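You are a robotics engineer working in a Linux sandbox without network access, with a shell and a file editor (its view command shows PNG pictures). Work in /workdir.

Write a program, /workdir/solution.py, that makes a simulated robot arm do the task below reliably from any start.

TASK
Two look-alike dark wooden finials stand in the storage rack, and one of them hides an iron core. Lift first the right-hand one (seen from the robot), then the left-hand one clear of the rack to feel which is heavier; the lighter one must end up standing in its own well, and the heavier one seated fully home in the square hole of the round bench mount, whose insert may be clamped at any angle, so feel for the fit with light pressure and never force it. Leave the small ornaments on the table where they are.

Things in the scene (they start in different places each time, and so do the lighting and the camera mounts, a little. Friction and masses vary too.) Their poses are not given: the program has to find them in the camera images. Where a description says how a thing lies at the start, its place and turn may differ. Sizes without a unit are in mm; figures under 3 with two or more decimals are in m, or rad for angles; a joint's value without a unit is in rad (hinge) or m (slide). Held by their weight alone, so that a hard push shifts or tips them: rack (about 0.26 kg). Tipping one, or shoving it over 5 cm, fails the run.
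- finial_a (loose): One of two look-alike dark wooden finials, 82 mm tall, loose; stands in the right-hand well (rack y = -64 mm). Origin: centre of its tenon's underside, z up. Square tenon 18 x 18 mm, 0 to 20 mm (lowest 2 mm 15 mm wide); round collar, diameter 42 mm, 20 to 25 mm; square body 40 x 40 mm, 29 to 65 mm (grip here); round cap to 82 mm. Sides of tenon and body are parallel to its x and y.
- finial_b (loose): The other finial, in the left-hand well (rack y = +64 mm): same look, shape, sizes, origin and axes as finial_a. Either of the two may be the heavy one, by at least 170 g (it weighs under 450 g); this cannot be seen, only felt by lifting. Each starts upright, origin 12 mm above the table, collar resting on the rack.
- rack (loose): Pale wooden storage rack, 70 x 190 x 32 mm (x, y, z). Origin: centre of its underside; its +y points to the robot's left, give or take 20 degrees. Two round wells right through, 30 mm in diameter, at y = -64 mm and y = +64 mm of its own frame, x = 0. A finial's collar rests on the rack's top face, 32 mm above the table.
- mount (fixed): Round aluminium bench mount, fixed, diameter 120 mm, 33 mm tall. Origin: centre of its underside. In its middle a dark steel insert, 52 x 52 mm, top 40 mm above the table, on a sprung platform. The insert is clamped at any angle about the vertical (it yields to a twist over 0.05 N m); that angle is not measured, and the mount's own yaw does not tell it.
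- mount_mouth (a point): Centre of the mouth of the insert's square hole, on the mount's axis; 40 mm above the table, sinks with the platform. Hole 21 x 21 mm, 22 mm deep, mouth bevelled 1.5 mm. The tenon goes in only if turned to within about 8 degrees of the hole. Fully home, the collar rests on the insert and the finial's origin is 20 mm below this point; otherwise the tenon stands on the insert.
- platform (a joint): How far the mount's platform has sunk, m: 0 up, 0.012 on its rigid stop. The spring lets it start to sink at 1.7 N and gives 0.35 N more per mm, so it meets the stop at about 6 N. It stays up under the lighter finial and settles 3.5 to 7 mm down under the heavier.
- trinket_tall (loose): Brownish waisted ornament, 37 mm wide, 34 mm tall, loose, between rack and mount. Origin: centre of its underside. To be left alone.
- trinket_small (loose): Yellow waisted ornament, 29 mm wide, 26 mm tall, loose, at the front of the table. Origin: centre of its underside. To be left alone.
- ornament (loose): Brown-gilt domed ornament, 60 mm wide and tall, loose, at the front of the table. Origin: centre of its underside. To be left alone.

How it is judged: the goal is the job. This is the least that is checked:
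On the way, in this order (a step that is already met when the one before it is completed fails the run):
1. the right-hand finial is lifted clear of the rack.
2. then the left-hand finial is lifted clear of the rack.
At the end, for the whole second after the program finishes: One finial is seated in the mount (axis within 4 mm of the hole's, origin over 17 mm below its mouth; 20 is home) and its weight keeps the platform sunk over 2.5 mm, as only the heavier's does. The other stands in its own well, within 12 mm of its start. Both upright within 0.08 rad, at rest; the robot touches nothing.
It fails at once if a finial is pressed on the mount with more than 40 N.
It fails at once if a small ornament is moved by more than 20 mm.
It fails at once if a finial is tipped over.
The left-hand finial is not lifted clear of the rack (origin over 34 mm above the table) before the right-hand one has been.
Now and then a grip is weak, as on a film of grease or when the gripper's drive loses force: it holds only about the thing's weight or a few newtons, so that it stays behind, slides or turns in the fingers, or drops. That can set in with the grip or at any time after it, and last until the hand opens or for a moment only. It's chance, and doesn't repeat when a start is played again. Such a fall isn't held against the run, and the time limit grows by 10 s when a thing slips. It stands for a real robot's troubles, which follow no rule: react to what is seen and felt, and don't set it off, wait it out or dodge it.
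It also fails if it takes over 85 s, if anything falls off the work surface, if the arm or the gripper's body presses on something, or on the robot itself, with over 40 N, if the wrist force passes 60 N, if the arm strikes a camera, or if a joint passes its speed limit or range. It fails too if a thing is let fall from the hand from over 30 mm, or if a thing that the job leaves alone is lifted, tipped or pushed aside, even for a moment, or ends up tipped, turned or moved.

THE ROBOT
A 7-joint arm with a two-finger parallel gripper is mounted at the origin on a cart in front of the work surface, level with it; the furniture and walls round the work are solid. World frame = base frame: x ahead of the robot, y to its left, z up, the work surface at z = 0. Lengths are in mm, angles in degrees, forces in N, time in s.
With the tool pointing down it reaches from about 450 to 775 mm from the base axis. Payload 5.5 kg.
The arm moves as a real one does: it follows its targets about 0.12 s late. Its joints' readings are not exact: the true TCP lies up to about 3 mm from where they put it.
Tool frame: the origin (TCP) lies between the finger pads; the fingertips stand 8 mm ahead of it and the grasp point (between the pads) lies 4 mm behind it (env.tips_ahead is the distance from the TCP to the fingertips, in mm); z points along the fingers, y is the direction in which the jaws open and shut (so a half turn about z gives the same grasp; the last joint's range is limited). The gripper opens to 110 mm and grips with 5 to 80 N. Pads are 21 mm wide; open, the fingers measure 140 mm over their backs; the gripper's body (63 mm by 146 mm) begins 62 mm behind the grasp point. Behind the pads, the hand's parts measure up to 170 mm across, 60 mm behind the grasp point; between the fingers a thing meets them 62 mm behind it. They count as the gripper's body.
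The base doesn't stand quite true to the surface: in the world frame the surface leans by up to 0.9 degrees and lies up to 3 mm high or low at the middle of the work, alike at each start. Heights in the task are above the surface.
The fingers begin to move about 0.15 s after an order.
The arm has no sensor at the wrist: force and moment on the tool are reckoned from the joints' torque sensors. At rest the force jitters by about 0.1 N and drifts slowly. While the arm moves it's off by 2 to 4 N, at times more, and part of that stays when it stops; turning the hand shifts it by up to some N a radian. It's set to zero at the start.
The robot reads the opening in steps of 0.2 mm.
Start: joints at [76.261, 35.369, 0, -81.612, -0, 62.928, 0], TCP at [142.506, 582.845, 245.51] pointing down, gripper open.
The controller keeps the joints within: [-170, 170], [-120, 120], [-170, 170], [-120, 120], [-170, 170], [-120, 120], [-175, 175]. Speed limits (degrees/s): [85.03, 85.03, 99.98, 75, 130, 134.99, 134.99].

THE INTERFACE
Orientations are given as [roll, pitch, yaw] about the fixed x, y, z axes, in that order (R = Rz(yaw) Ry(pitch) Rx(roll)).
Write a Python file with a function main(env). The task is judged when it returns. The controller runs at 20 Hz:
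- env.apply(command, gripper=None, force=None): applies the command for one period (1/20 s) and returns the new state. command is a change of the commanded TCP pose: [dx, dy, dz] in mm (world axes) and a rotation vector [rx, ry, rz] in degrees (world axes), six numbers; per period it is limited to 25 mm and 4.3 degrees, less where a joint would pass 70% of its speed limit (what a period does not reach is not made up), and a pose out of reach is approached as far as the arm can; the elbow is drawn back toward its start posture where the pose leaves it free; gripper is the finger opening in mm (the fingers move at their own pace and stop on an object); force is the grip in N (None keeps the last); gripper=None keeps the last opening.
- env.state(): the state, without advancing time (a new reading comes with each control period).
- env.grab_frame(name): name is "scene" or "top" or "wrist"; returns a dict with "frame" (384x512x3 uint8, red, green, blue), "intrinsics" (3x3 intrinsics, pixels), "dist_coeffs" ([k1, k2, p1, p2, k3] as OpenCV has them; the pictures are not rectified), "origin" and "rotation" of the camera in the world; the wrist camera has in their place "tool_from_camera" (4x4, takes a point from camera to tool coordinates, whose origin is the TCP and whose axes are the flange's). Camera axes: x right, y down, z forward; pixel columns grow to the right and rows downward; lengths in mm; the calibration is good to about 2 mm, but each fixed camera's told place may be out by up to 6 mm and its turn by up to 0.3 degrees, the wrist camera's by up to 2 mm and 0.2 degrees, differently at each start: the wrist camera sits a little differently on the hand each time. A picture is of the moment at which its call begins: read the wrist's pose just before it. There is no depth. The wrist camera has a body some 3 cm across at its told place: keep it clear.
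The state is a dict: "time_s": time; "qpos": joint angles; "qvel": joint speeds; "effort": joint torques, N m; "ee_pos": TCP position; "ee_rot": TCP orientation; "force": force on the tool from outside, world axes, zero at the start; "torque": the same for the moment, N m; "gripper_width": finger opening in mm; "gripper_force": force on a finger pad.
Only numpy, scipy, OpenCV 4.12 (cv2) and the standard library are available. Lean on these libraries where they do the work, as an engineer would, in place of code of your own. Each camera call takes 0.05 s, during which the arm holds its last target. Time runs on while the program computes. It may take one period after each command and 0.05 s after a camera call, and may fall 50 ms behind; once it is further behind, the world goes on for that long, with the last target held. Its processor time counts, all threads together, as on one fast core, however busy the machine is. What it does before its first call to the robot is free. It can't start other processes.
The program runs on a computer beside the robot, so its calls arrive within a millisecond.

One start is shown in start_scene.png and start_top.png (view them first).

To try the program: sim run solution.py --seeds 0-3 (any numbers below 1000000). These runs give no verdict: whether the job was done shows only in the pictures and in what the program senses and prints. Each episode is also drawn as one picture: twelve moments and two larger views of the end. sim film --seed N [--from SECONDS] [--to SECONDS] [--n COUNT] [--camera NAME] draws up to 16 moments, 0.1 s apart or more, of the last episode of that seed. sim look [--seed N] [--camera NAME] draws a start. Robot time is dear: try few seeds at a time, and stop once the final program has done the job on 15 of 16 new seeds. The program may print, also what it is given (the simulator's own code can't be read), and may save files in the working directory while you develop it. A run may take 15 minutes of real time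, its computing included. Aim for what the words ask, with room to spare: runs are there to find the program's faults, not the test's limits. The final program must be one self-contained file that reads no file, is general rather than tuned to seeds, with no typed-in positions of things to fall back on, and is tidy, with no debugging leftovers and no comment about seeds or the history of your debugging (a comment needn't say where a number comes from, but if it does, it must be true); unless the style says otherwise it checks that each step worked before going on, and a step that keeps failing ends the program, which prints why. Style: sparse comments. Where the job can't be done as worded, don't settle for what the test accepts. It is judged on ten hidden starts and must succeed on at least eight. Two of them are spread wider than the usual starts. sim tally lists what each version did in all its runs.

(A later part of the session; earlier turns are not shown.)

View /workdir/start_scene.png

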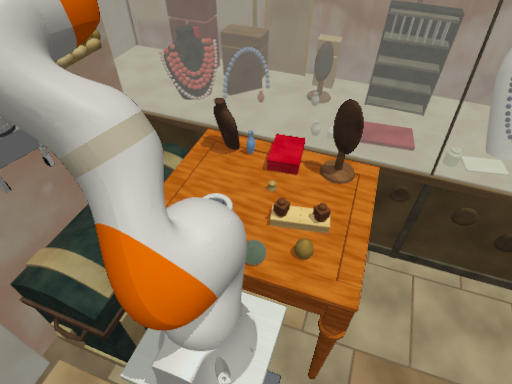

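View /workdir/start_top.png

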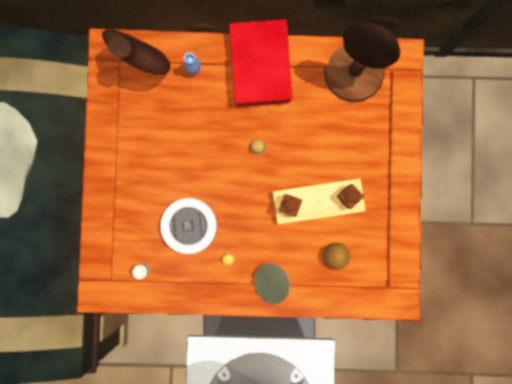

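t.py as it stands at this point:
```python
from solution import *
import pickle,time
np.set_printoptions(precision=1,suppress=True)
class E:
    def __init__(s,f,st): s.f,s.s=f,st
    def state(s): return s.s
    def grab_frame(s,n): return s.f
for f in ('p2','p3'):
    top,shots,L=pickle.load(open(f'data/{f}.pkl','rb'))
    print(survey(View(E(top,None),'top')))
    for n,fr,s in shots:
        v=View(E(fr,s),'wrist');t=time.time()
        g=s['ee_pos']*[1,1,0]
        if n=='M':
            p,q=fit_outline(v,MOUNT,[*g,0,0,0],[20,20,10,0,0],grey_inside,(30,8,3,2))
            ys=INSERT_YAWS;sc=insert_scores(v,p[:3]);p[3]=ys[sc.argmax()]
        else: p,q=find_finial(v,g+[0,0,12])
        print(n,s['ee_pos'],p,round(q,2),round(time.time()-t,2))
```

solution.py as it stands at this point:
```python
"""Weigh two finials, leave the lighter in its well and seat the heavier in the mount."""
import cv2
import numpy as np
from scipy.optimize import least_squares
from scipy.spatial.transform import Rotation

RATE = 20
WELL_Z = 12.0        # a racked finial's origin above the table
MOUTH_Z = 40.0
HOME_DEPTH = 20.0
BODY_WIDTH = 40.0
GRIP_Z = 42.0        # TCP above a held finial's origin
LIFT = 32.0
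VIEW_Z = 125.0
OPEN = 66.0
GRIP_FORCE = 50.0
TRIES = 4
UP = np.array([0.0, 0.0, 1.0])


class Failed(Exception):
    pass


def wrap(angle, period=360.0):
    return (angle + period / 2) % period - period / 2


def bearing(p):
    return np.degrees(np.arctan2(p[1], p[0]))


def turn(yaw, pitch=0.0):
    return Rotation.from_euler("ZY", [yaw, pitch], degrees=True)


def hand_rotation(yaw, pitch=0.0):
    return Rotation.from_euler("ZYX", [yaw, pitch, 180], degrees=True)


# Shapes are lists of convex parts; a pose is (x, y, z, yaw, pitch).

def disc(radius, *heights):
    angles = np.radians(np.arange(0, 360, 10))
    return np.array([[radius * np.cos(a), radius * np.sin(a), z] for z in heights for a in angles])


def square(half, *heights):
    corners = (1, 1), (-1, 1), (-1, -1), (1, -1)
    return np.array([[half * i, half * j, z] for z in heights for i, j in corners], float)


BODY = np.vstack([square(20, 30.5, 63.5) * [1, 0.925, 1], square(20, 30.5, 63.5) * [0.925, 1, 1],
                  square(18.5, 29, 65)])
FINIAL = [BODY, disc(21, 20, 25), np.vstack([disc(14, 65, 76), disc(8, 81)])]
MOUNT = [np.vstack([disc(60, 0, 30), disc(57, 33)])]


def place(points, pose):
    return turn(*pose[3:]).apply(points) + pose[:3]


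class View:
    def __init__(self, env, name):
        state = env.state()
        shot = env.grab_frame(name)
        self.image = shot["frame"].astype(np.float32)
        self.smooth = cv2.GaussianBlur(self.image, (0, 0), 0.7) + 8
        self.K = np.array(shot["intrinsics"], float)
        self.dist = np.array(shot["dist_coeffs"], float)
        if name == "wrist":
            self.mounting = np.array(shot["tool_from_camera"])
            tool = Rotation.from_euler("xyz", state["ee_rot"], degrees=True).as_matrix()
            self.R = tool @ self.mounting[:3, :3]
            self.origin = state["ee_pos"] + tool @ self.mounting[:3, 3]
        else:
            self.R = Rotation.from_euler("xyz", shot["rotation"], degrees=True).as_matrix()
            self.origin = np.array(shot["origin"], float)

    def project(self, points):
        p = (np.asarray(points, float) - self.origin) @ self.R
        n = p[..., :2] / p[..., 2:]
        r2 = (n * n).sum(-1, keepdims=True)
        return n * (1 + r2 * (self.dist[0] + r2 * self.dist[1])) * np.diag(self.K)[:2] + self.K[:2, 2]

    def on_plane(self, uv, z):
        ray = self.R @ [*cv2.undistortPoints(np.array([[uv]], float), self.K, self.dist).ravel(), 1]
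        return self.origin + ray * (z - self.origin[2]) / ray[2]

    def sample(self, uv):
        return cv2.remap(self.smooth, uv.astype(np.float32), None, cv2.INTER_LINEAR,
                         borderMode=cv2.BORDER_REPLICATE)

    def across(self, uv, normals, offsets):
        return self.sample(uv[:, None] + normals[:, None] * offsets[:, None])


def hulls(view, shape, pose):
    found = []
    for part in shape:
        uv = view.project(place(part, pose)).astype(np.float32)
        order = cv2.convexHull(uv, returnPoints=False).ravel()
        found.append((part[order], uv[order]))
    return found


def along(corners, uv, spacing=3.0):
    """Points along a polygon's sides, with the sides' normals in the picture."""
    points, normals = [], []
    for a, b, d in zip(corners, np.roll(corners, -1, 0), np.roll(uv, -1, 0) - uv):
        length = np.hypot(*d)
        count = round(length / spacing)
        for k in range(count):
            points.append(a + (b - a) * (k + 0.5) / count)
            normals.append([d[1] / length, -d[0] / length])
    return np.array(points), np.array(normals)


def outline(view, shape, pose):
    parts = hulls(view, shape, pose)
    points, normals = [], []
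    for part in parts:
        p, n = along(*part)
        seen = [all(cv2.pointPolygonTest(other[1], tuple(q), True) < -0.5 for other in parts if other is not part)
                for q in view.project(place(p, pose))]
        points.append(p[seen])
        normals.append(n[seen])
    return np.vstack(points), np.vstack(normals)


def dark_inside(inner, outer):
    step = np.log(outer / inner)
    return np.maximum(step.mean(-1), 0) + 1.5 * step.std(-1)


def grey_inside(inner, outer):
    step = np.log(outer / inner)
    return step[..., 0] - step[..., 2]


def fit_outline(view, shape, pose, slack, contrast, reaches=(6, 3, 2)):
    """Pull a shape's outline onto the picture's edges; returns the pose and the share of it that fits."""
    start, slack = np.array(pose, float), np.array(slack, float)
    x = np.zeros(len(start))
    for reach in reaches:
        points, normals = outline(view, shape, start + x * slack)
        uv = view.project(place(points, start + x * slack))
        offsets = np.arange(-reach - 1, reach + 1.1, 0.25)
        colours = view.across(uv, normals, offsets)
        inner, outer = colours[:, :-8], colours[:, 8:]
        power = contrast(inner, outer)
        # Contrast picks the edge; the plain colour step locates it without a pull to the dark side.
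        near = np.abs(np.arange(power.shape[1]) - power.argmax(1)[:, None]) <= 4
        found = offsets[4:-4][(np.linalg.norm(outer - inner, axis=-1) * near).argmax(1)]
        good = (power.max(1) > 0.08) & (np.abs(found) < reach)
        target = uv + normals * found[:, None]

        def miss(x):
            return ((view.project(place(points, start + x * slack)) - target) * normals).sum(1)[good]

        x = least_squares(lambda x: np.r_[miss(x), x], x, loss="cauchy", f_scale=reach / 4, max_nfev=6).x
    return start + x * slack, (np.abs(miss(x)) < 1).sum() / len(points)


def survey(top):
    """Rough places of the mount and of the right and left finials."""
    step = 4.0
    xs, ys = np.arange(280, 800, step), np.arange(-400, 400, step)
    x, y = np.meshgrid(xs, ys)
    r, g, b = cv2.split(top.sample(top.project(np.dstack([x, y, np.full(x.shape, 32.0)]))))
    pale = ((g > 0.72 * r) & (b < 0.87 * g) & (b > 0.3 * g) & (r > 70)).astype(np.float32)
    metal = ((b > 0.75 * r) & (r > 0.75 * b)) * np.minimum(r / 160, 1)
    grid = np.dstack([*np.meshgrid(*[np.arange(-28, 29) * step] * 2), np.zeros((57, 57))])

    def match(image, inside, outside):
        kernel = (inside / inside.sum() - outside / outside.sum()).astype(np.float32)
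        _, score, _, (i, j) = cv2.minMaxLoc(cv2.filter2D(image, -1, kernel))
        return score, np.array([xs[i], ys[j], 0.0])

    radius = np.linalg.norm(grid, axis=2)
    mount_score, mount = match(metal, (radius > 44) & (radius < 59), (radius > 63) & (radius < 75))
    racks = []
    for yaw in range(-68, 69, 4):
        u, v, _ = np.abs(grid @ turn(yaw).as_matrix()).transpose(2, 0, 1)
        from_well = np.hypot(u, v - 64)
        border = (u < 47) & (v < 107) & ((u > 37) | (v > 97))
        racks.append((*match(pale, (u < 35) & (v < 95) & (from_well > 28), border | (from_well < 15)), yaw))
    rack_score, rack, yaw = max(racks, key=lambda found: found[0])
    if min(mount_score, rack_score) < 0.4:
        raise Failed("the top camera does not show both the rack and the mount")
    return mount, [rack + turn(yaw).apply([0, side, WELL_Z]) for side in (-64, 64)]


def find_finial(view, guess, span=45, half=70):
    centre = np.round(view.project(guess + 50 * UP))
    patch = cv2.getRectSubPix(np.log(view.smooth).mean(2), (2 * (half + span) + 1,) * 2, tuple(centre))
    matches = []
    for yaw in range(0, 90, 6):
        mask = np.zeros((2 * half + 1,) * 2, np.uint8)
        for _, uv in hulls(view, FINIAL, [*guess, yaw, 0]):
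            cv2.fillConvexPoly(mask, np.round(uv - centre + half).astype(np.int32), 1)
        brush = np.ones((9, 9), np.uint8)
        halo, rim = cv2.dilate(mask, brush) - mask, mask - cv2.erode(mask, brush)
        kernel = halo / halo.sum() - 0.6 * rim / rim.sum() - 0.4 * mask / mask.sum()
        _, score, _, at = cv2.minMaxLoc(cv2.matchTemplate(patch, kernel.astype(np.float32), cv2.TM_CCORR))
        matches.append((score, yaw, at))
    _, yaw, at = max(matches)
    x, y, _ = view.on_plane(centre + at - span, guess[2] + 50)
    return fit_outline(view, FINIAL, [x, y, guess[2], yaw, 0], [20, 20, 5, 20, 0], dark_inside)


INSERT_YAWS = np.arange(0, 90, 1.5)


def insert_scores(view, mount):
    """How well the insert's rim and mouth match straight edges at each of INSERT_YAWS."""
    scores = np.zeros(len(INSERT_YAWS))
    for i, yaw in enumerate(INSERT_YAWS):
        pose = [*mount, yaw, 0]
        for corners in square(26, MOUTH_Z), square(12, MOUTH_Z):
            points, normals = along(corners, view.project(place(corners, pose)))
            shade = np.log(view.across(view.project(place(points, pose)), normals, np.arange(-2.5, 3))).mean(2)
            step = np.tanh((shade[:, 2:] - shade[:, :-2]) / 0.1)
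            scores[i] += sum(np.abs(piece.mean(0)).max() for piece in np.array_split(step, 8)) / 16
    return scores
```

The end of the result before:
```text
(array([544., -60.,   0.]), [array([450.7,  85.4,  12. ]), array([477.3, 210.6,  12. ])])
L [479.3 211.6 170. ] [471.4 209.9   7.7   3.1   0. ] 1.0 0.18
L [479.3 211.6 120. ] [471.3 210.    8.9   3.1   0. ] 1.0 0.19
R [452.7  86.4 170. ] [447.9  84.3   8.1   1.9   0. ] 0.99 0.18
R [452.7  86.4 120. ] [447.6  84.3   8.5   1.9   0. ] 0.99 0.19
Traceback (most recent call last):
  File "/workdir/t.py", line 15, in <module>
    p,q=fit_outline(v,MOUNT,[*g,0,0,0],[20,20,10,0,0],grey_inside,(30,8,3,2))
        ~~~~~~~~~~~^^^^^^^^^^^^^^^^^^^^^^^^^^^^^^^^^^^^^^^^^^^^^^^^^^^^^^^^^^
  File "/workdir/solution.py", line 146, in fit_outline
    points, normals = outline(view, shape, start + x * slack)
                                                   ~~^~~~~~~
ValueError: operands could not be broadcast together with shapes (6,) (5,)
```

```bash
cd /workdir; sed -i 's/\[\*g,0,0,0\]/[*g,0,0]/' t.py; cat >> t.py <<'E'
import solution as S
def rb(r,c):
    pts=[]
    for z,h in ((29,20-c),(29+c,20),(65-c,20),(65,20-c)):
        for i,j in ((1,1),(-1,1),(-1,-1),(1,-1)):
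            pts+=[[i*h,j*(h-r),z],[i*(h-r),j*h,z]]
    return np.array(pts,float)
for r,c,cr in [(1.5,1.5,21),(2,2,21),(2.5,2.5,21),(3,3,21),(1.5,3,21),(1,2,21),(2,2,20.5)]:
  S.FINIAL[0]=rb(r,c);S.FINIAL[1]=disc(cr,20,25);o=[]
  for f in ('p2','p3'):
    top,shots,L=pickle.load(open(f'data/{f}.pkl','rb'))
    for n,fr,s in shots[:4]:
        p,q=find_finial(View(E(fr,s),'wrist'),s['ee_pos']*[1,1,0]+[0,0,12]);o.append(p[2])
  print(r,c,cr,np.array(o))
E
OMP_NUM_THREADS=1 python3 t.py
```

```text
(array([544., -60.,   0.]), [array([450.7,  85.4,  12. ]), array([477.3, 210.6,  12. ])])
L [479.3 211.6 170. ] [471.4 209.9   7.7   3.1   0. ] 1.0 0.19
L [479.3 211.6 120. ] [471.3 210.    8.9   3.1   0. ] 1.0 0.18
R [452.7  86.4 170. ] [447.9  84.3   8.1   1.9   0. ] 0.99 0.18
R [452.7  86.4 120. ] [447.6  84.3   8.5   1.9   0. ] 0.99 0.18
M [544. -61. 170.] [543.2 -64.1  -1.6  75.    0. ] 1.0 0.11
M [544. -61. 120.] [543.  -64.2  -1.1  78.    0. ] 0.98 0.11
M [544. -61.  85.] [542.8 -64.3  -0.8  76.5   0. ] 0.97 0.12
(array([500.,  84.,   0.]), [array([ 534. , -174.5,   12. ]), array([482. , -57.5,  12. ])])
L [482.  -56.5 170. ] [480.5 -50.3   8.9  35.4   0. ] 1.0 0.19
L [482.  -56.5 120. ] [480.3 -50.4   9.9  35.3   0. ] 1.0 0.18
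R [ 534.  -173.5  170. ] [ 532.6 -169.6    8.2   30.2    0. ] 1.0 0.19
R [ 534.  -173.5  120. ] [ 532.5 -169.5    9.    30.3    0. ] 0.99 0.19
M [499.  86. 170.] [501.1  92.5  -0.3  34.5   0. ] 1.0 0.1
M [499.  86. 120.] [500.9  92.4  -0.2  36.    0. ] 1.0 0.11
M [499.  86.  85.] [500.7  92.4  -0.1  34.5   0. ] 1.0 0.12
1.5 1.5 21 [7.7 8.9 8.1 8.5 8.9 9.9 8.2 9. ]
2 2 21 [ 9.4  9.7  9.2  9.5 10.2 10.8  9.6 10.3]
2.5 2.5 21 [10.6 10.8  9.9 10.6 11.5 11.4 11.1 11.6]
3 3 21 [11.3 11.5 11.  10.9 12.6 12.5 12.  12.8]
1.5 3 21 [10.7 10.7 10.4 10.3 11.6 11.6 10.9 11.6]
1 2 21 [ 8.5  9.4  8.4  9.2  9.7 10.2  8.6  9.4]
2 2 20.5 [ 9.4 10.1  9.4  9.8 10.5 11.1 10.2 11. ]
```

```bash
cd /workdir; python3 - <<'E'
s=open('solution.py').read()
a=s.index('BODY = np');b=s.index('FINIAL = [')
s=s[:a]+'''BODY = np.vstack([square(half, *heights) * squeeze for half, heights in ((20, (31.5, 62.5)), (17.5, (29, 65)))
                  for squeeze in ([1, 0.875, 1], [0.875, 1, 1])])
'''+s[b:]
open('vision_part.py','w').write(s)
E
cat > motion_part.py <<'E'


class Arm:
    """Keeps the commanded TCP pose; yaw is unwrapped so that it tracks the last joint."""

    def __init__(self, env):
        self.env = env
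        self.state = env.state()
        self.rotation = Rotation.from_euler("xyz", self.state["ee_rot"], degrees=True)
        position = self.state["ee_pos"]
        self.pose = np.array([*position, bearing(position) - 180 - self.state["qpos"][6], 0.0])

    def step(self, pose=None, **grip):
        pose = self.pose if pose is None else np.array(pose, float)
        rotation = hand_rotation(*pose[3:])
        spin = (rotation * self.rotation.inv()).as_rotvec(degrees=True)
        self.state = self.env.apply([*(pose - self.pose)[:3], *spin], **grip)
        self.pose, self.rotation = pose, rotation
        return self.state["force"]

    def wait(self, seconds, **grip):
        return np.mean([self.step(**grip) for _ in range(round(seconds * RATE))], axis=0)

    def path(self, goal, speed=260.0):
        """Eased poses, one per period, on an arc round the base."""
        a, b = (np.array([np.hypot(*p[:2]), bearing(p), *p[2:]]) for p in (self.pose, goal))
        d = b - a
        length = np.linalg.norm([d[0], np.radians(d[1]) * a[0], d[2]])
        swing = max(np.hypot(d[3], d[4]), abs(d[3] - d[1]), 1.7 * abs(d[1]), 1.5 * abs(d[4]))
        count = int(np.ceil(RATE * max(length / speed, swing / 52, np.sqrt(length / 250), 0.1)))
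        radius, angle, *rest = (a + np.outer(1 - np.cos(np.pi * np.arange(1, count + 1) / count), d) / 2).T
        return np.column_stack([radius * np.cos(np.radians(angle)), radius * np.sin(np.radians(angle)), *rest])

    def move(self, goal, speed=260.0):
        for pose in self.path(goal, speed):
            self.step(pose)

    def rise_to(self, z, speed=260.0):
        self.move([*self.pose[:2], z, *self.pose[3:]], speed)

    def settle(self):
        for _ in range(2 * RATE):
            self.step()
            if np.linalg.norm(self.state["ee_pos"] - self.pose[:3]) < 0.25:
                return
        raise Failed(f"the arm does not reach {self.pose[:3].round()}")

    def look(self):
        self.settle()
        return View(self.env, "wrist")

    def open(self):
        for _ in range(2 * RATE):
            self.step(gripper=OPEN)
            if self.state["gripper_width"] > OPEN - 8:
                return
        raise Failed("the gripper does not open")

    def close(self):
        widths = []
        for _ in range(2 * RATE):
            self.step(gripper=0.0, force=GRIP_FORCE)
            widths.append(self.state["gripper_width"])
            if len(widths) > 6 and np.ptp(widths[-4:]) < 0.3:
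                break

    def holding(self):
        return abs(self.state["gripper_width"] - BODY_WIDTH) < 2.5

    def vertical_load(self):
        """Mean downward load while bobbing, which averages out the joints' friction."""
        centre = self.pose.copy()
        forces = []
        for phase in np.linspace(0, 4 * np.pi, 33)[1:]:
            forces.append(self.step(centre + [0, 0, 4 * np.sin(phase), 0, 0])[2])
        return -np.mean(forces)


class Clutter:
    """Room between the hand and the dark, tall things behind the work, as the top camera sees it."""

    def __init__(self, top, mount, finials):
        self.top = top
        dark = (top.smooth.max(2) < 0.42 * np.median(top.smooth.max(2)[100:280, 150:360])).astype(np.uint8)
        for point in mount, *finials:
            cv2.circle(dark, top.project(point + 40 * UP).astype(int), 26, 0, -1)
        dark = cv2.morphologyEx(dark, cv2.MORPH_OPEN, np.ones((7, 7), np.uint8))
        self.pixels = cv2.distanceTransform(1 - dark, cv2.DIST_L2, 5)
        self.hand = np.array([[x, y, z] for x, y in ((-100, 12), (-80, -8), (-80, 32), (-32, -85), (-32, 85),
                                                      (32, -85), (32, 85)) for z in (-64, -150)], float)

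    def room(self, poses):
        points = np.vstack([hand_rotation(*pose[3:]).apply(self.hand) + pose[:3] for pose in poses])
        u, v = np.clip(self.top.project(points), 0, np.array(self.pixels.shape[::-1]) - 1).astype(int).T
        return (self.pixels[v, u] * (self.top.origin[2] - points[:, 2]) / self.top.K[0, 0]).min()


class Job:
    def __init__(self, env):
        top = View(env, "top")
        self.arm = Arm(env)
        self.mount, self.finials = survey(top)
        self.clutter = Clutter(top, self.mount, self.finials)

    def best_yaw(self, point, yaw, period=90):
        """The turn of the hand, of those equal to yaw, that is near and keeps clear of the clutter."""
        straight = bearing(point) - 180
        options = np.arange(straight + wrap(yaw - straight, period) - 180, straight + 181, period)

        def cost(option):
            goal = np.array([*point, option, 0])
            way = [pose for pose in self.arm.path(goal)[::-4] if abs(bearing(pose) - bearing(point)) < 45]
            room = self.clutter.room([*way, [*point[:2], 60, option, 0]])
            twist = abs(option - straight - (self.arm.pose[3] - bearing(self.arm.pose) + 180))
            return twist + 0.2 * abs(option - straight) + 10 * max(0, 45 - room)

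        return min((option for option in options if abs(option - straight) < 155), key=cost)

    def hover(self, point, yaw=None, z=VIEW_Z):
        above = [point[0], point[1], z]
        yaw = self.best_yaw(above, bearing(point), 15) if yaw is None else self.best_yaw(above, yaw)
        self.arm.move([*above, yaw, 0])

    def measure_mount(self):
        self.hover(self.mount, z=VIEW_Z + 30)
        scores = 0
        for _ in range(TRIES):
            view = self.arm.look()
            pose, fit = fit_outline(view, MOUNT, [*self.mount, 0, 0], [20, 20, 10, 0, 0], grey_inside, (30, 8, 3, 2))
            if fit > 0.6:
                self.mount = pose[:3]
                scores = scores + insert_scores(view, self.mount)
                self.hole_yaw = INSERT_YAWS[np.argmax(scores)]
                print('mount',pose.round(1),fit,self.hole_yaw)
                if self.arm.pose[2] < VIEW_Z and abs(wrap(self.arm.pose[3] - self.hole_yaw, 90)) < 10:
                    self.insert_yaw = self.arm.pose[3] + wrap(self.hole_yaw - self.arm.pose[3], 90)
                    self.arm.rise_to(VIEW_Z + 10)
                    return
                self.hover(self.mount, self.hole_yaw, VIEW_Z - 15)
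        raise Failed("the wrist camera cannot make out the mount")

    def in_hand(self):
        arm = self.arm
        view = arm.look()
        pose, fit = fit_outline(view, FINIAL, arm.pose - [0, 0, GRIP_Z, 0, 0], [5, 5, 5, 0, 0], dark_inside)
        off = turn(*arm.pose[3:]).inv().apply(pose[:3] - arm.pose[:3])
        print('  in hand', off.round(1), round(fit, 2), arm.state['gripper_width'], round(arm.state['gripper_force'],1))
        return off

    def take(self, i, tare=False):
        arm = self.arm
        self.hover(self.finials[i])
        pose, fit = find_finial(arm.look(), self.finials[i])
        print('finial', i, pose.round(1), fit, arm.state['time_s'])
        self.finials[i] = pose[:3]
        self.hover(pose[:3], pose[3], pose[2] + 100)
        if tare:
            arm.rise_to(pose[2] + GRIP_Z + LIFT)
            self.empty = arm.vertical_load()
        arm.rise_to(pose[2] + GRIP_Z)
        arm.settle()
        arm.close()
        self.in_hand()
        self.gripped = arm.pose.copy()
        arm.rise_to(arm.pose[2] + LIFT, 60)
        return self.in_hand()

    def put_back(self):
        arm = self.arm
        arm.move(self.gripped + [0, 0, 1, 0, 0], 50)
        arm.settle()
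        a = arm.wait(.3); arm.open(); b = arm.wait(.3)
        print('  release step', (b - a).round(2))
        arm.rise_to(self.gripped[2] + LIFT)
        print('  tare after', arm.vertical_load(), self.empty)
        arm.rise_to(VIEW_Z)

    def run(self):
        arm = self.arm
        arm.step(gripper=OPEN)
        self.hover(self.mount, z=arm.pose[2])
        self.measure_mount()
        w = []
        for i in 0, 1:
            self.take(i, True)
            w.append(arm.vertical_load() - self.empty)
            print('  weight', w)
            off = self.in_hand()
            if i == 0 or w[0] > w[1]:
                self.put_back()
        if w[0] > w[1]:
            self.take(0)
        arm.rise_to(155)
        arm.move([*self.mount[:2], 155, self.insert_yaw, 0])
        arm.rise_to(self.mount[2] + MOUTH_Z + GRIP_Z + 15)
        off = self.in_hand()
        goal = self.mount + (MOUTH_Z + 6) * UP - turn(self.insert_yaw).apply(off)
        arm.move([*goal, self.insert_yaw, 0])
        z = arm.wait(.3)
        f = []
        for k in range(45):
            f.append(arm.step(arm.pose - [0, 0, .75, 0, 0]) - z)
            if np.mean(f[-3:], 0)[2] > 5: break
        print(np.array(f).T.round(1), 'depth', (k + 1) * .75 - 6)
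        self.in_hand()
        arm.open()
        arm.rise_to(VIEW_Z)
        pose, fit = find_finial(arm.look(), self.mount + 15 * UP)
        print('end', (pose[:3] - self.mount).round(1), fit)


def main(env):
    try:
        Job(env).run()
    except Failed as reason:
        print("Stopped:", reason)
E
cat > dev_tail.py <<'E'

import pickle,os
_main=main
class Rec:
    def __init__(s,env): s.env=env; s.log=[]; s.shots=[]; s.tips_ahead=env.tips_ahead
    def state(s): return s.env.state()
    def apply(s,*a,**k):
        r=s.env.apply(*a,**k); s.log.append(r); return r
    def grab_frame(s,n):
        st=s.env.state(); f=s.env.grab_frame(n); s.shots.append((n,f,st)); return f
def main(env):
    r=Rec(env); np.set_printoptions(suppress=True,linewidth=250)
    try: _main(r)
    finally:
        n=f'data/r{os.getpid()}_{len(os.listdir("data"))}.pkl'; n=f'data/r{len(os.listdir("data"))}.pkl'
        pickle.dump((r.shots,r.log),open(n,'wb')); print(n)
E
cat vision_part.py motion_part.py dev_tail.py > dev.py; sim run dev.py --seeds 0-1
```

```text
seed 0: ran (43.46 s, 0.61 s of it while the program computed)
  peaks (forces smoothed over 0.04 s; joint_speed as a share of its limit): {'wrist_N': 5.94, 'joint_speed': 0.57}
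  printed:
    mount [ 556.5 -172.2   -0.1    0.     0. ] 1.0 51.0
    mount [ 556.8 -171.8   -0.     0.     0. ] 0.9680851063829787 51.0
    finial 0 [456.1 101.2  10.9  27.5   0. ] 0.9891304347826086 7.5083
      in hand [  1.   -0.3 -40.7] 0.78 39.93 50.0
      in hand [  1.   -0.3 -40.9] 0.79 39.93 50.0
      weight [np.float64(3.9008795015191966)]
      in hand [  1.   -0.3 -40.9] 0.79 39.93 50.0
      release step [ 0.34 -0.14  3.48]
      tare after 1.221970462239827 0.2114391693706059
    finial 1 [510.7 218.9  11.3  68.4   0. ] 0.9888888888888889 20.525
      in hand [  0.1  -0.1 -40.3] 0.75 39.93 49.9
      in hand [  0.1  -0.1 -40.4] 0.77 39.93 49.9
      weight [np.float64(3.9008795015191966), np.float64(0.9364862831562876)]
      in hand [  0.2  -0.1 -40.5] 0.79 39.93 49.9
      release step [ 0.13 -0.11  0.99]
      tare after 0.26561281048374374 0.45455296854961025
    finial 0 [458.5 103.6   9.8  27.7   0. ] 0.9130434782608695 32.2417
      in hand [  1.4   0.  -39.6] 0.7 39.93 49.9
      in hand [  1.4   0.  -39.9] 0.79 39.93 49.9
      in hand [  1.7   0.  -39.7] 0.68 39.93 49.9
    [[ 0.3  0.3 -0.5 -0.6 -0.4 -0.1 -0.6 -0.8 -0.3 -0.1 -1.2 -1.3 -1.9 -1.6 -1.9 -2.2 -2.  -2.1 -1.3 -1.6 -2.  -1.6 -1.6 -2.  -1.6 -1.5 -1.5 -1.6 -1.5 -1.4 -1.  -1.4 -2.  -1.9 -1.5 -2.  -2.3 -1.8 -1.8 -2.5 -2.8 -1.7 -1.6 -2.1 -2. ]
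     [ 0.4  0.6  0.4  1.2  1.2  1.1  0.7  0.5  1.   2.   2.   2.   3.5  3.4  2.7  2.   1.7  2.6  2.1  1.4  1.9  2.2  2.4  2.4  2.2  2.1  2.2  2.6  2.5  2.4  2.   2.2  1.7  1.7  1.8  0.9  1.8  1.7  1.9  2.5  2.4  2.6  3.6  3.4  2.9]
     [ 0.7  0.7  0.1 -0.3 -0.  -0.2 -0.4 -0.5 -0.1 -0.2  0.3  0.7  0.9  0.2 -0.1  0.3  0.1 -0.2  0.6  0.7  0.3  0.2  0.7  1.1  1.2  1.2  1.2  1.1  0.9  0.5  0.2 -0.3 -0.6 -0.4 -0.1  1.9  2.5  2.6  3.3  3.8  3.9  4.   4.1  5.6  5.6]] depth 27.75
      in hand [  1.4  -0.1 -39.5] 0.71 39.93 49.9
    end [ 0.5  0.  14.6] 0.9381443298969072
    data/r5.pkl
seed 1: ran (31.94 s, 0.49 s of it while the program computed)
  peaks (forces smoothed over 0.04 s; joint_speed as a share of its limit): {'wrist_N': 5.4, 'joint_speed': 0.46}
  printed:
    mount [587.6 172.5  -0.2   0.    0. ] 1.0 43.5
    mount [587.  171.4   0.4   0.    0. ] 0.9682539682539683 42.0
    finial 0 [ 584.8 -192.5   12.5   34.1    0. ] 0.967741935483871 6.4667
      in hand [  1.2  -2.3 -41.5] 0.75 39.93 49.9
      in hand [  1.1  -2.3 -41.6] 0.75 39.93 49.9
      weight [np.float64(1.6645601880313836)]
      in hand [  1.1  -2.3 -41.8] 0.74 39.93 49.9
      release step [-0.17  0.28  1.12]
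      tare after 0.3012252287466913 -0.35060147215739823
    finial 1 [558.7 -67.8  11.8   3.2   0. ] 1.0 17.7417
      in hand [ -0.8  -2.2 -41.4] 0.77 39.93 50.0
      in hand [ -0.8  -2.2 -41.6] 0.76 39.93 50.0
      weight [np.float64(1.6645601880313836), np.float64(2.392867036428265)]
      in hand [ -0.8  -2.2 -41.6] 0.74 39.93 50.0
      in hand [ -0.6  -2.3 -41.5] 0.74 39.93 50.0
    [[-0.  -0.1 -0.  -0.2 -0.2 -0.3 -0.1 -0.2 -0.7 -0.5 -0.5 -0.5  0.2 -0.4 -0.  -0.   0.3 -0.1  0.2  0.9  0.9  0.9  1.2  1.   1.3  1.4  1.6  0.5  0.6  0.1  0.9  0.   0.4  0.2  0.5 -0.2  0.2  0.3  0.5  0.9  0.8  1.2  0.8  0.1 -0.6]
     [ 0.1 -0.3 -0.2  0.1  0.2  0.4  1.   0.6  0.1  0.2  0.3  0.5  0.2  0.9  0.9  1.2  1.1  1.5  1.   0.6  0.7  0.7  1.   0.4  0.7  0.1 -0.4 -0.7 -0.5 -0.4 -0.4 -0.   0.2 -0.1 -0.1  0.3  1.   0.8  1.1  1.1  1.5  1.7  1.   1.   1.2]
     [ 0.2 -0.  -0.1 -0.4 -1.   0.1 -0.8 -0.8 -0.8 -0.3  0.1 -0.   0.6  0.9  1.   0.7 -0.  -0.   0.7  0.5  0.5  0.4 -0.2 -0.2 -0.2  0.4  0.1  0.4  0.5 -0.   0.1 -0.1 -0.9 -0.7 -0.   1.3  1.5  1.2  2.6  2.5  2.6  2.8  3.5  3.6  4.2]] depth 27.75
      in hand [ -0.7  -2.2 -41.4] 0.75 39.93 50.0
    end [ 0.3  0.6 16.6] 0.9285714285714286
    data/r4.pkl
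seed 0 drawn, picture: /workdir/pics/film_6_0.png
seed 1 drawn, picture: /workdir/pics/film_6_1.png
2 run
```

```bash
cd /workdir; cat > show.py <<'E'
import pickle,cv2,numpy as np,sys
ims=[]
for f in sys.argv[1:]:
    shots,L=pickle.load(open(f'data/{f}.pkl','rb'))
    for k,(n,fr,s) in enumerate(shots):
        if n=='wrist':
            im=fr['frame'][100:,130:430,::-1].copy();cv2.putText(im,f"{f}:{k} {s['time_s']:.1f}",(3,14),0,.5,(255,0,0),1);ims.append(im)
while len(ims)%6: ims.append(ims[0]*0)
cv2.imwrite('m.png',np.vstack([np.hstack(ims[i:i+6]) for i in range(0,len(ims),6)]))
E
python3 show.py r4 r5; python3 -c "
import pickle,numpy as np
np.set_printoptions(suppress=True,linewidth=200)
S,L=pickle.load(open('data/r5.pkl','rb'))
for l in L:
  if 10<l['time_s']<12.5 or 14.5<l['time_s']<17.5: print(round(l['time_s'],2),l['ee_pos'][2].round(1),l['force'].round(2),l['gripper_width'],round(l['gripper_force'],1),l['qpos'][2].round(1))
"
```

View /workdir/m.png

View /workdir/pics/film_6_1.png

```text
10.03 88.3 [ 3.73 -4.25  0.4 ] 66.066 0.0 5.6
10.07 87.5 [ 4.09 -3.57  0.67] 66.066 0.0 5.5
10.12 86.4 [ 5.   -2.34  1.  ] 66.066 0.0 5.5
10.18 85.0 [ 5.3  -3.46  0.32] 66.066 0.0 5.4
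10.22 83.7 [ 4.67 -3.82 -0.36] 66.066 0.0 5.3
10.28 82.5 [ 4.93 -4.49 -0.3 ] 66.066 0.0 5.3
10.32 81.7 [ 4.72 -3.61  0.18] 66.066 0.0 5.2
10.38 81.4 [ 4.69 -3.75  0.14] 66.066 0.0 5.2
10.43 81.6 [ 4.91 -3.6   0.04] 66.066 0.0 5.1
10.47 82.3 [ 4.95 -2.92 -0.52] 66.066 0.0 5.1
10.53 83.4 [ 3.94 -3.09  0.35] 66.066 0.0 5.0
10.57 83.8 [ 4.08 -3.    1.49] 66.066 0.0 5.0
10.62 82.5 [ 4.28 -3.1   2.23] 66.066 0.0 5.0
10.68 79.4 [ 4.45 -3.35  1.5 ] 66.066 0.0 4.9
10.72 74.8 [ 3.98 -2.92  2.08] 66.066 0.0 4.7
10.78 69.4 [ 3.46 -2.77  0.66] 66.066 0.0 4.6
10.82 63.9 [ 3.93 -3.38  0.15] 66.066 0.0 4.4
10.88 59.1 [ 3.37 -2.41 -1.38] 66.066 0.0 4.3
10.93 55.9 [ 3.68 -2.76 -2.7 ] 66.066 0.0 4.2
10.97 54.2 [ 4.71 -2.93 -2.02] 66.066 0.0 4.1
11.03 53.4 [ 4.65 -2.82 -1.65] 66.066 0.0 4.1
11.07 53.1 [ 4.27 -2.87 -1.56] 66.066 0.0 4.0
11.12 53.0 [ 4.36 -3.18 -1.47] 66.066 0.0 4.0
11.18 53.0 [ 4.11 -3.25 -1.5 ] 66.066 0.0 3.9
11.22 52.9 [ 4.31 -3.2  -1.36] 66.066 0.0 3.9
11.28 52.9 [ 3.89 -3.15 -1.48] 56.87 0.0 3.8
11.32 52.9 [  7.71 -11.71  -4.55] 40.172 6.2 3.8
11.38 52.9 [ 3.66 -3.23 -2.1 ] 39.688 50.0 3.7
11.43 52.9 [ 3.61 -2.93 -1.79] 39.93 50.0 3.7
11.47 52.9 [ 3.55 -2.91 -2.05] 39.93 50.0 3.7
11.53 52.9 [ 3.52 -3.   -1.87] 39.93 50.0 3.6
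11.57 52.9 [ 3.49 -2.98 -1.88] 39.93 50.0 3.6
11.68 53.0 [ 3.75 -3.24 -3.72] 39.93 50.0 3.6
11.72 53.2 [ 4.   -2.94 -6.08] 39.93 50.0 3.5
11.78 54.1 [ 4.16 -2.9  -6.52] 39.93 50.0 3.5
11.82 55.9 [ 4.71 -2.82 -6.52] 39.93 50.0 3.5
11.88 58.7 [ 5.03 -2.99 -6.52] 39.93 50.0 3.5
11.93 62.2 [ 5.35 -2.59 -5.37] 39.93 50.0 3.5
11.97 66.3 [ 4.49 -3.52 -5.72] 39.93 50.0 3.5
12.03 70.6 [ 4.13 -4.48 -5.72] 39.93 50.0 3.6
12.07 74.7 [ 4.63 -2.8  -4.38] 39.93 50.0 3.6
12.12 78.4 [ 4.92 -3.07 -3.91] 39.93 50.0 3.6
12.18 81.3 [ 4.08 -3.06 -4.81] 39.93 50.0 3.6
12.22 83.2 [ 4.22 -2.47 -4.17] 39.93 50.0 3.6
12.28 84.2 [ 3.22 -2.12 -4.33] 39.93 50.0 3.6
12.32 84.6 [ 3.31 -1.72 -4.53] 39.93 50.0 3.6
12.38 84.8 [ 3.27 -1.84 -4.4 ] 39.93 50.0 3.5
12.47 84.9 [ 3.48 -2.04 -5.  ] 39.93 50.0 3.5
14.53 80.7 [ 3.87 -3.07 -2.42] 39.93 50.0 2.5
14.57 78.1 [ 3.91 -3.36 -3.2 ] 39.93 50.0 2.5
14.62 75.0 [ 4.16 -3.76 -3.97] 39.93 50.0 2.4
14.68 71.5 [ 5.03 -2.03 -4.71] 39.93 50.0 2.4
14.72 68.0 [ 3.7  -3.04 -4.15] 39.93 50.0 2.3
14.78 64.5 [ 4.85 -2.41 -4.34] 39.93 50.0 2.3
14.82 61.3 [ 4.6  -3.27 -4.02] 39.93 50.0 2.3
14.88 58.5 [ 4.94 -3.78 -4.27] 39.93 50.0 2.2
14.93 56.4 [ 4.91 -3.51 -5.11] 39.93 50.0 2.2
14.97 55.1 [ 4.42 -2.88 -4.79] 39.93 50.0 2.1
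15.03 54.4 [ 4.22 -2.8  -4.18] 39.93 50.0 2.1
15.07 54.1 [ 4.08 -3.3  -3.56] 39.93 50.0 2.1
15.12 53.9 [ 3.73 -3.05 -3.41] 39.93 50.0 2.1
15.18 53.9 [ 3.75 -3.22 -3.25] 39.93 50.0 2.1
15.22 53.9 [ 3.7  -3.21 -3.09] 39.93 50.0 2.0
15.28 53.9 [ 3.89 -3.37 -3.27] 39.93 50.0 2.0
15.32 53.9 [ 3.83 -3.29 -3.32] 39.93 50.0 2.0
15.38 53.9 [ 3.82 -3.27 -3.4 ] 39.93 50.0 2.0
15.43 53.9 [ 3.88 -3.37 -3.23] 39.93 50.0 1.9
15.47 53.9 [ 3.8  -3.38 -3.44] 39.93 50.0 1.9
15.53 53.9 [ 3.66 -3.35 -3.43] 39.93 50.0 1.9
15.57 53.9 [ 3.94 -3.56  0.55] 48.884 0.0 1.9
15.62 53.9 [ 4.18 -3.24  0.16] 60.016 0.0 1.9
15.68 53.9 [ 4.26 -3.45  0.39] 63.888 0.0 1.9
15.72 53.9 [ 4.11 -3.45  0.23] 65.33999999999999 0.0 1.8
15.78 53.9 [ 4.08 -3.33  0.05] 65.824 0.0 1.8
15.82 53.9 [ 4.1  -3.37  0.07] 65.824 0.0 1.8
15.88 53.9 [ 4.12 -3.38  0.36] 66.066 0.0 1.8
15.93 53.9 [ 4.12 -3.3   0.03] 66.066 0.0 1.8
15.97 54.0 [ 4.   -3.04 -0.24] 66.066 0.0 1.8
16.02 54.4 [ 4.41 -3.69 -1.01] 66.066 0.0 1.7
16.07 56.1 [ 4.35 -3.   -2.02] 66.066 0.0 1.7
16.12 59.2 [ 3.44 -2.65 -2.42] 66.066 0.0 1.8
16.18 63.7 [ 4.71 -3.09 -2.41] 66.066 0.0 1.8
16.23 69.0 [ 4.36 -2.8  -0.2 ] 66.066 0.0 1.8
16.27 74.4 [ 4.58 -2.58  0.12] 66.066 0.0 1.8
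16.32 78.9 [ 2.49 -3.08  1.14] 66.066 0.0 1.8
16.38 82.2 [ 3.18 -3.15  0.15] 66.066 0.0 1.8
16.43 84.3 [ 3.86 -2.79 -1.48] 66.066 0.0 1.8
16.48 86.0 [ 5.5  -2.37 -1.15] 66.066 0.0 1.8
16.52 87.3 [ 5.1  -2.99 -1.37] 66.066 0.0 1.8
16.57 88.2 [ 5.26 -2.71 -1.17] 66.066 0.0 1.8
16.62 88.5 [ 4.82 -2.44 -1.06] 66.066 0.0 1.8
16.68 88.3 [ 4.88 -2.65 -1.01] 66.066 0.0 1.8
16.73 87.5 [ 4.59 -2.44 -1.37] 66.066 0.0 1.7
16.77 86.4 [ 4.84 -2.74 -1.48] 66.066 0.0 1.7
16.82 85.0 [ 5.06 -2.91 -1.25] 66.066 0.0 1.7
16.88 83.7 [ 5.28 -3.2  -0.33] 66.066 0.0 1.6
16.93 82.5 [ 5.46 -3.93 -0.88] 66.066 0.0 1.6
16.98 81.7 [ 4.59 -4.16 -1.13] 66.066 0.0 1.6
17.02 81.4 [ 4.74 -4.24 -0.88] 66.066 0.0 1.6
17.07 81.6 [ 4.96 -3.52 -0.5 ] 66.066 0.0 1.5
17.12 82.3 [ 4.58 -4.04 -0.47] 66.066 0.0 1.5
17.18 83.5 [ 4.31 -3.68 -1.06] 66.066 0.0 1.5
17.23 84.8 [ 4.26 -3.9  -1.02] 66.066 0.0 1.5
17.27 86.2 [ 4.9  -4.08 -1.24] 66.066 0.0 1.5
17.32 87.4 [ 4.35 -4.01 -1.35] 66.066 0.0 1.5
17.38 88.2 [ 4.5  -4.39 -0.97] 66.066 0.0 1.5
17.43 88.5 [ 4.44 -4.62 -0.95] 66.066 0.0 1.5
17.48 88.3 [ 4.09 -4.78 -1.23] 66.066 0.0 1.5
```

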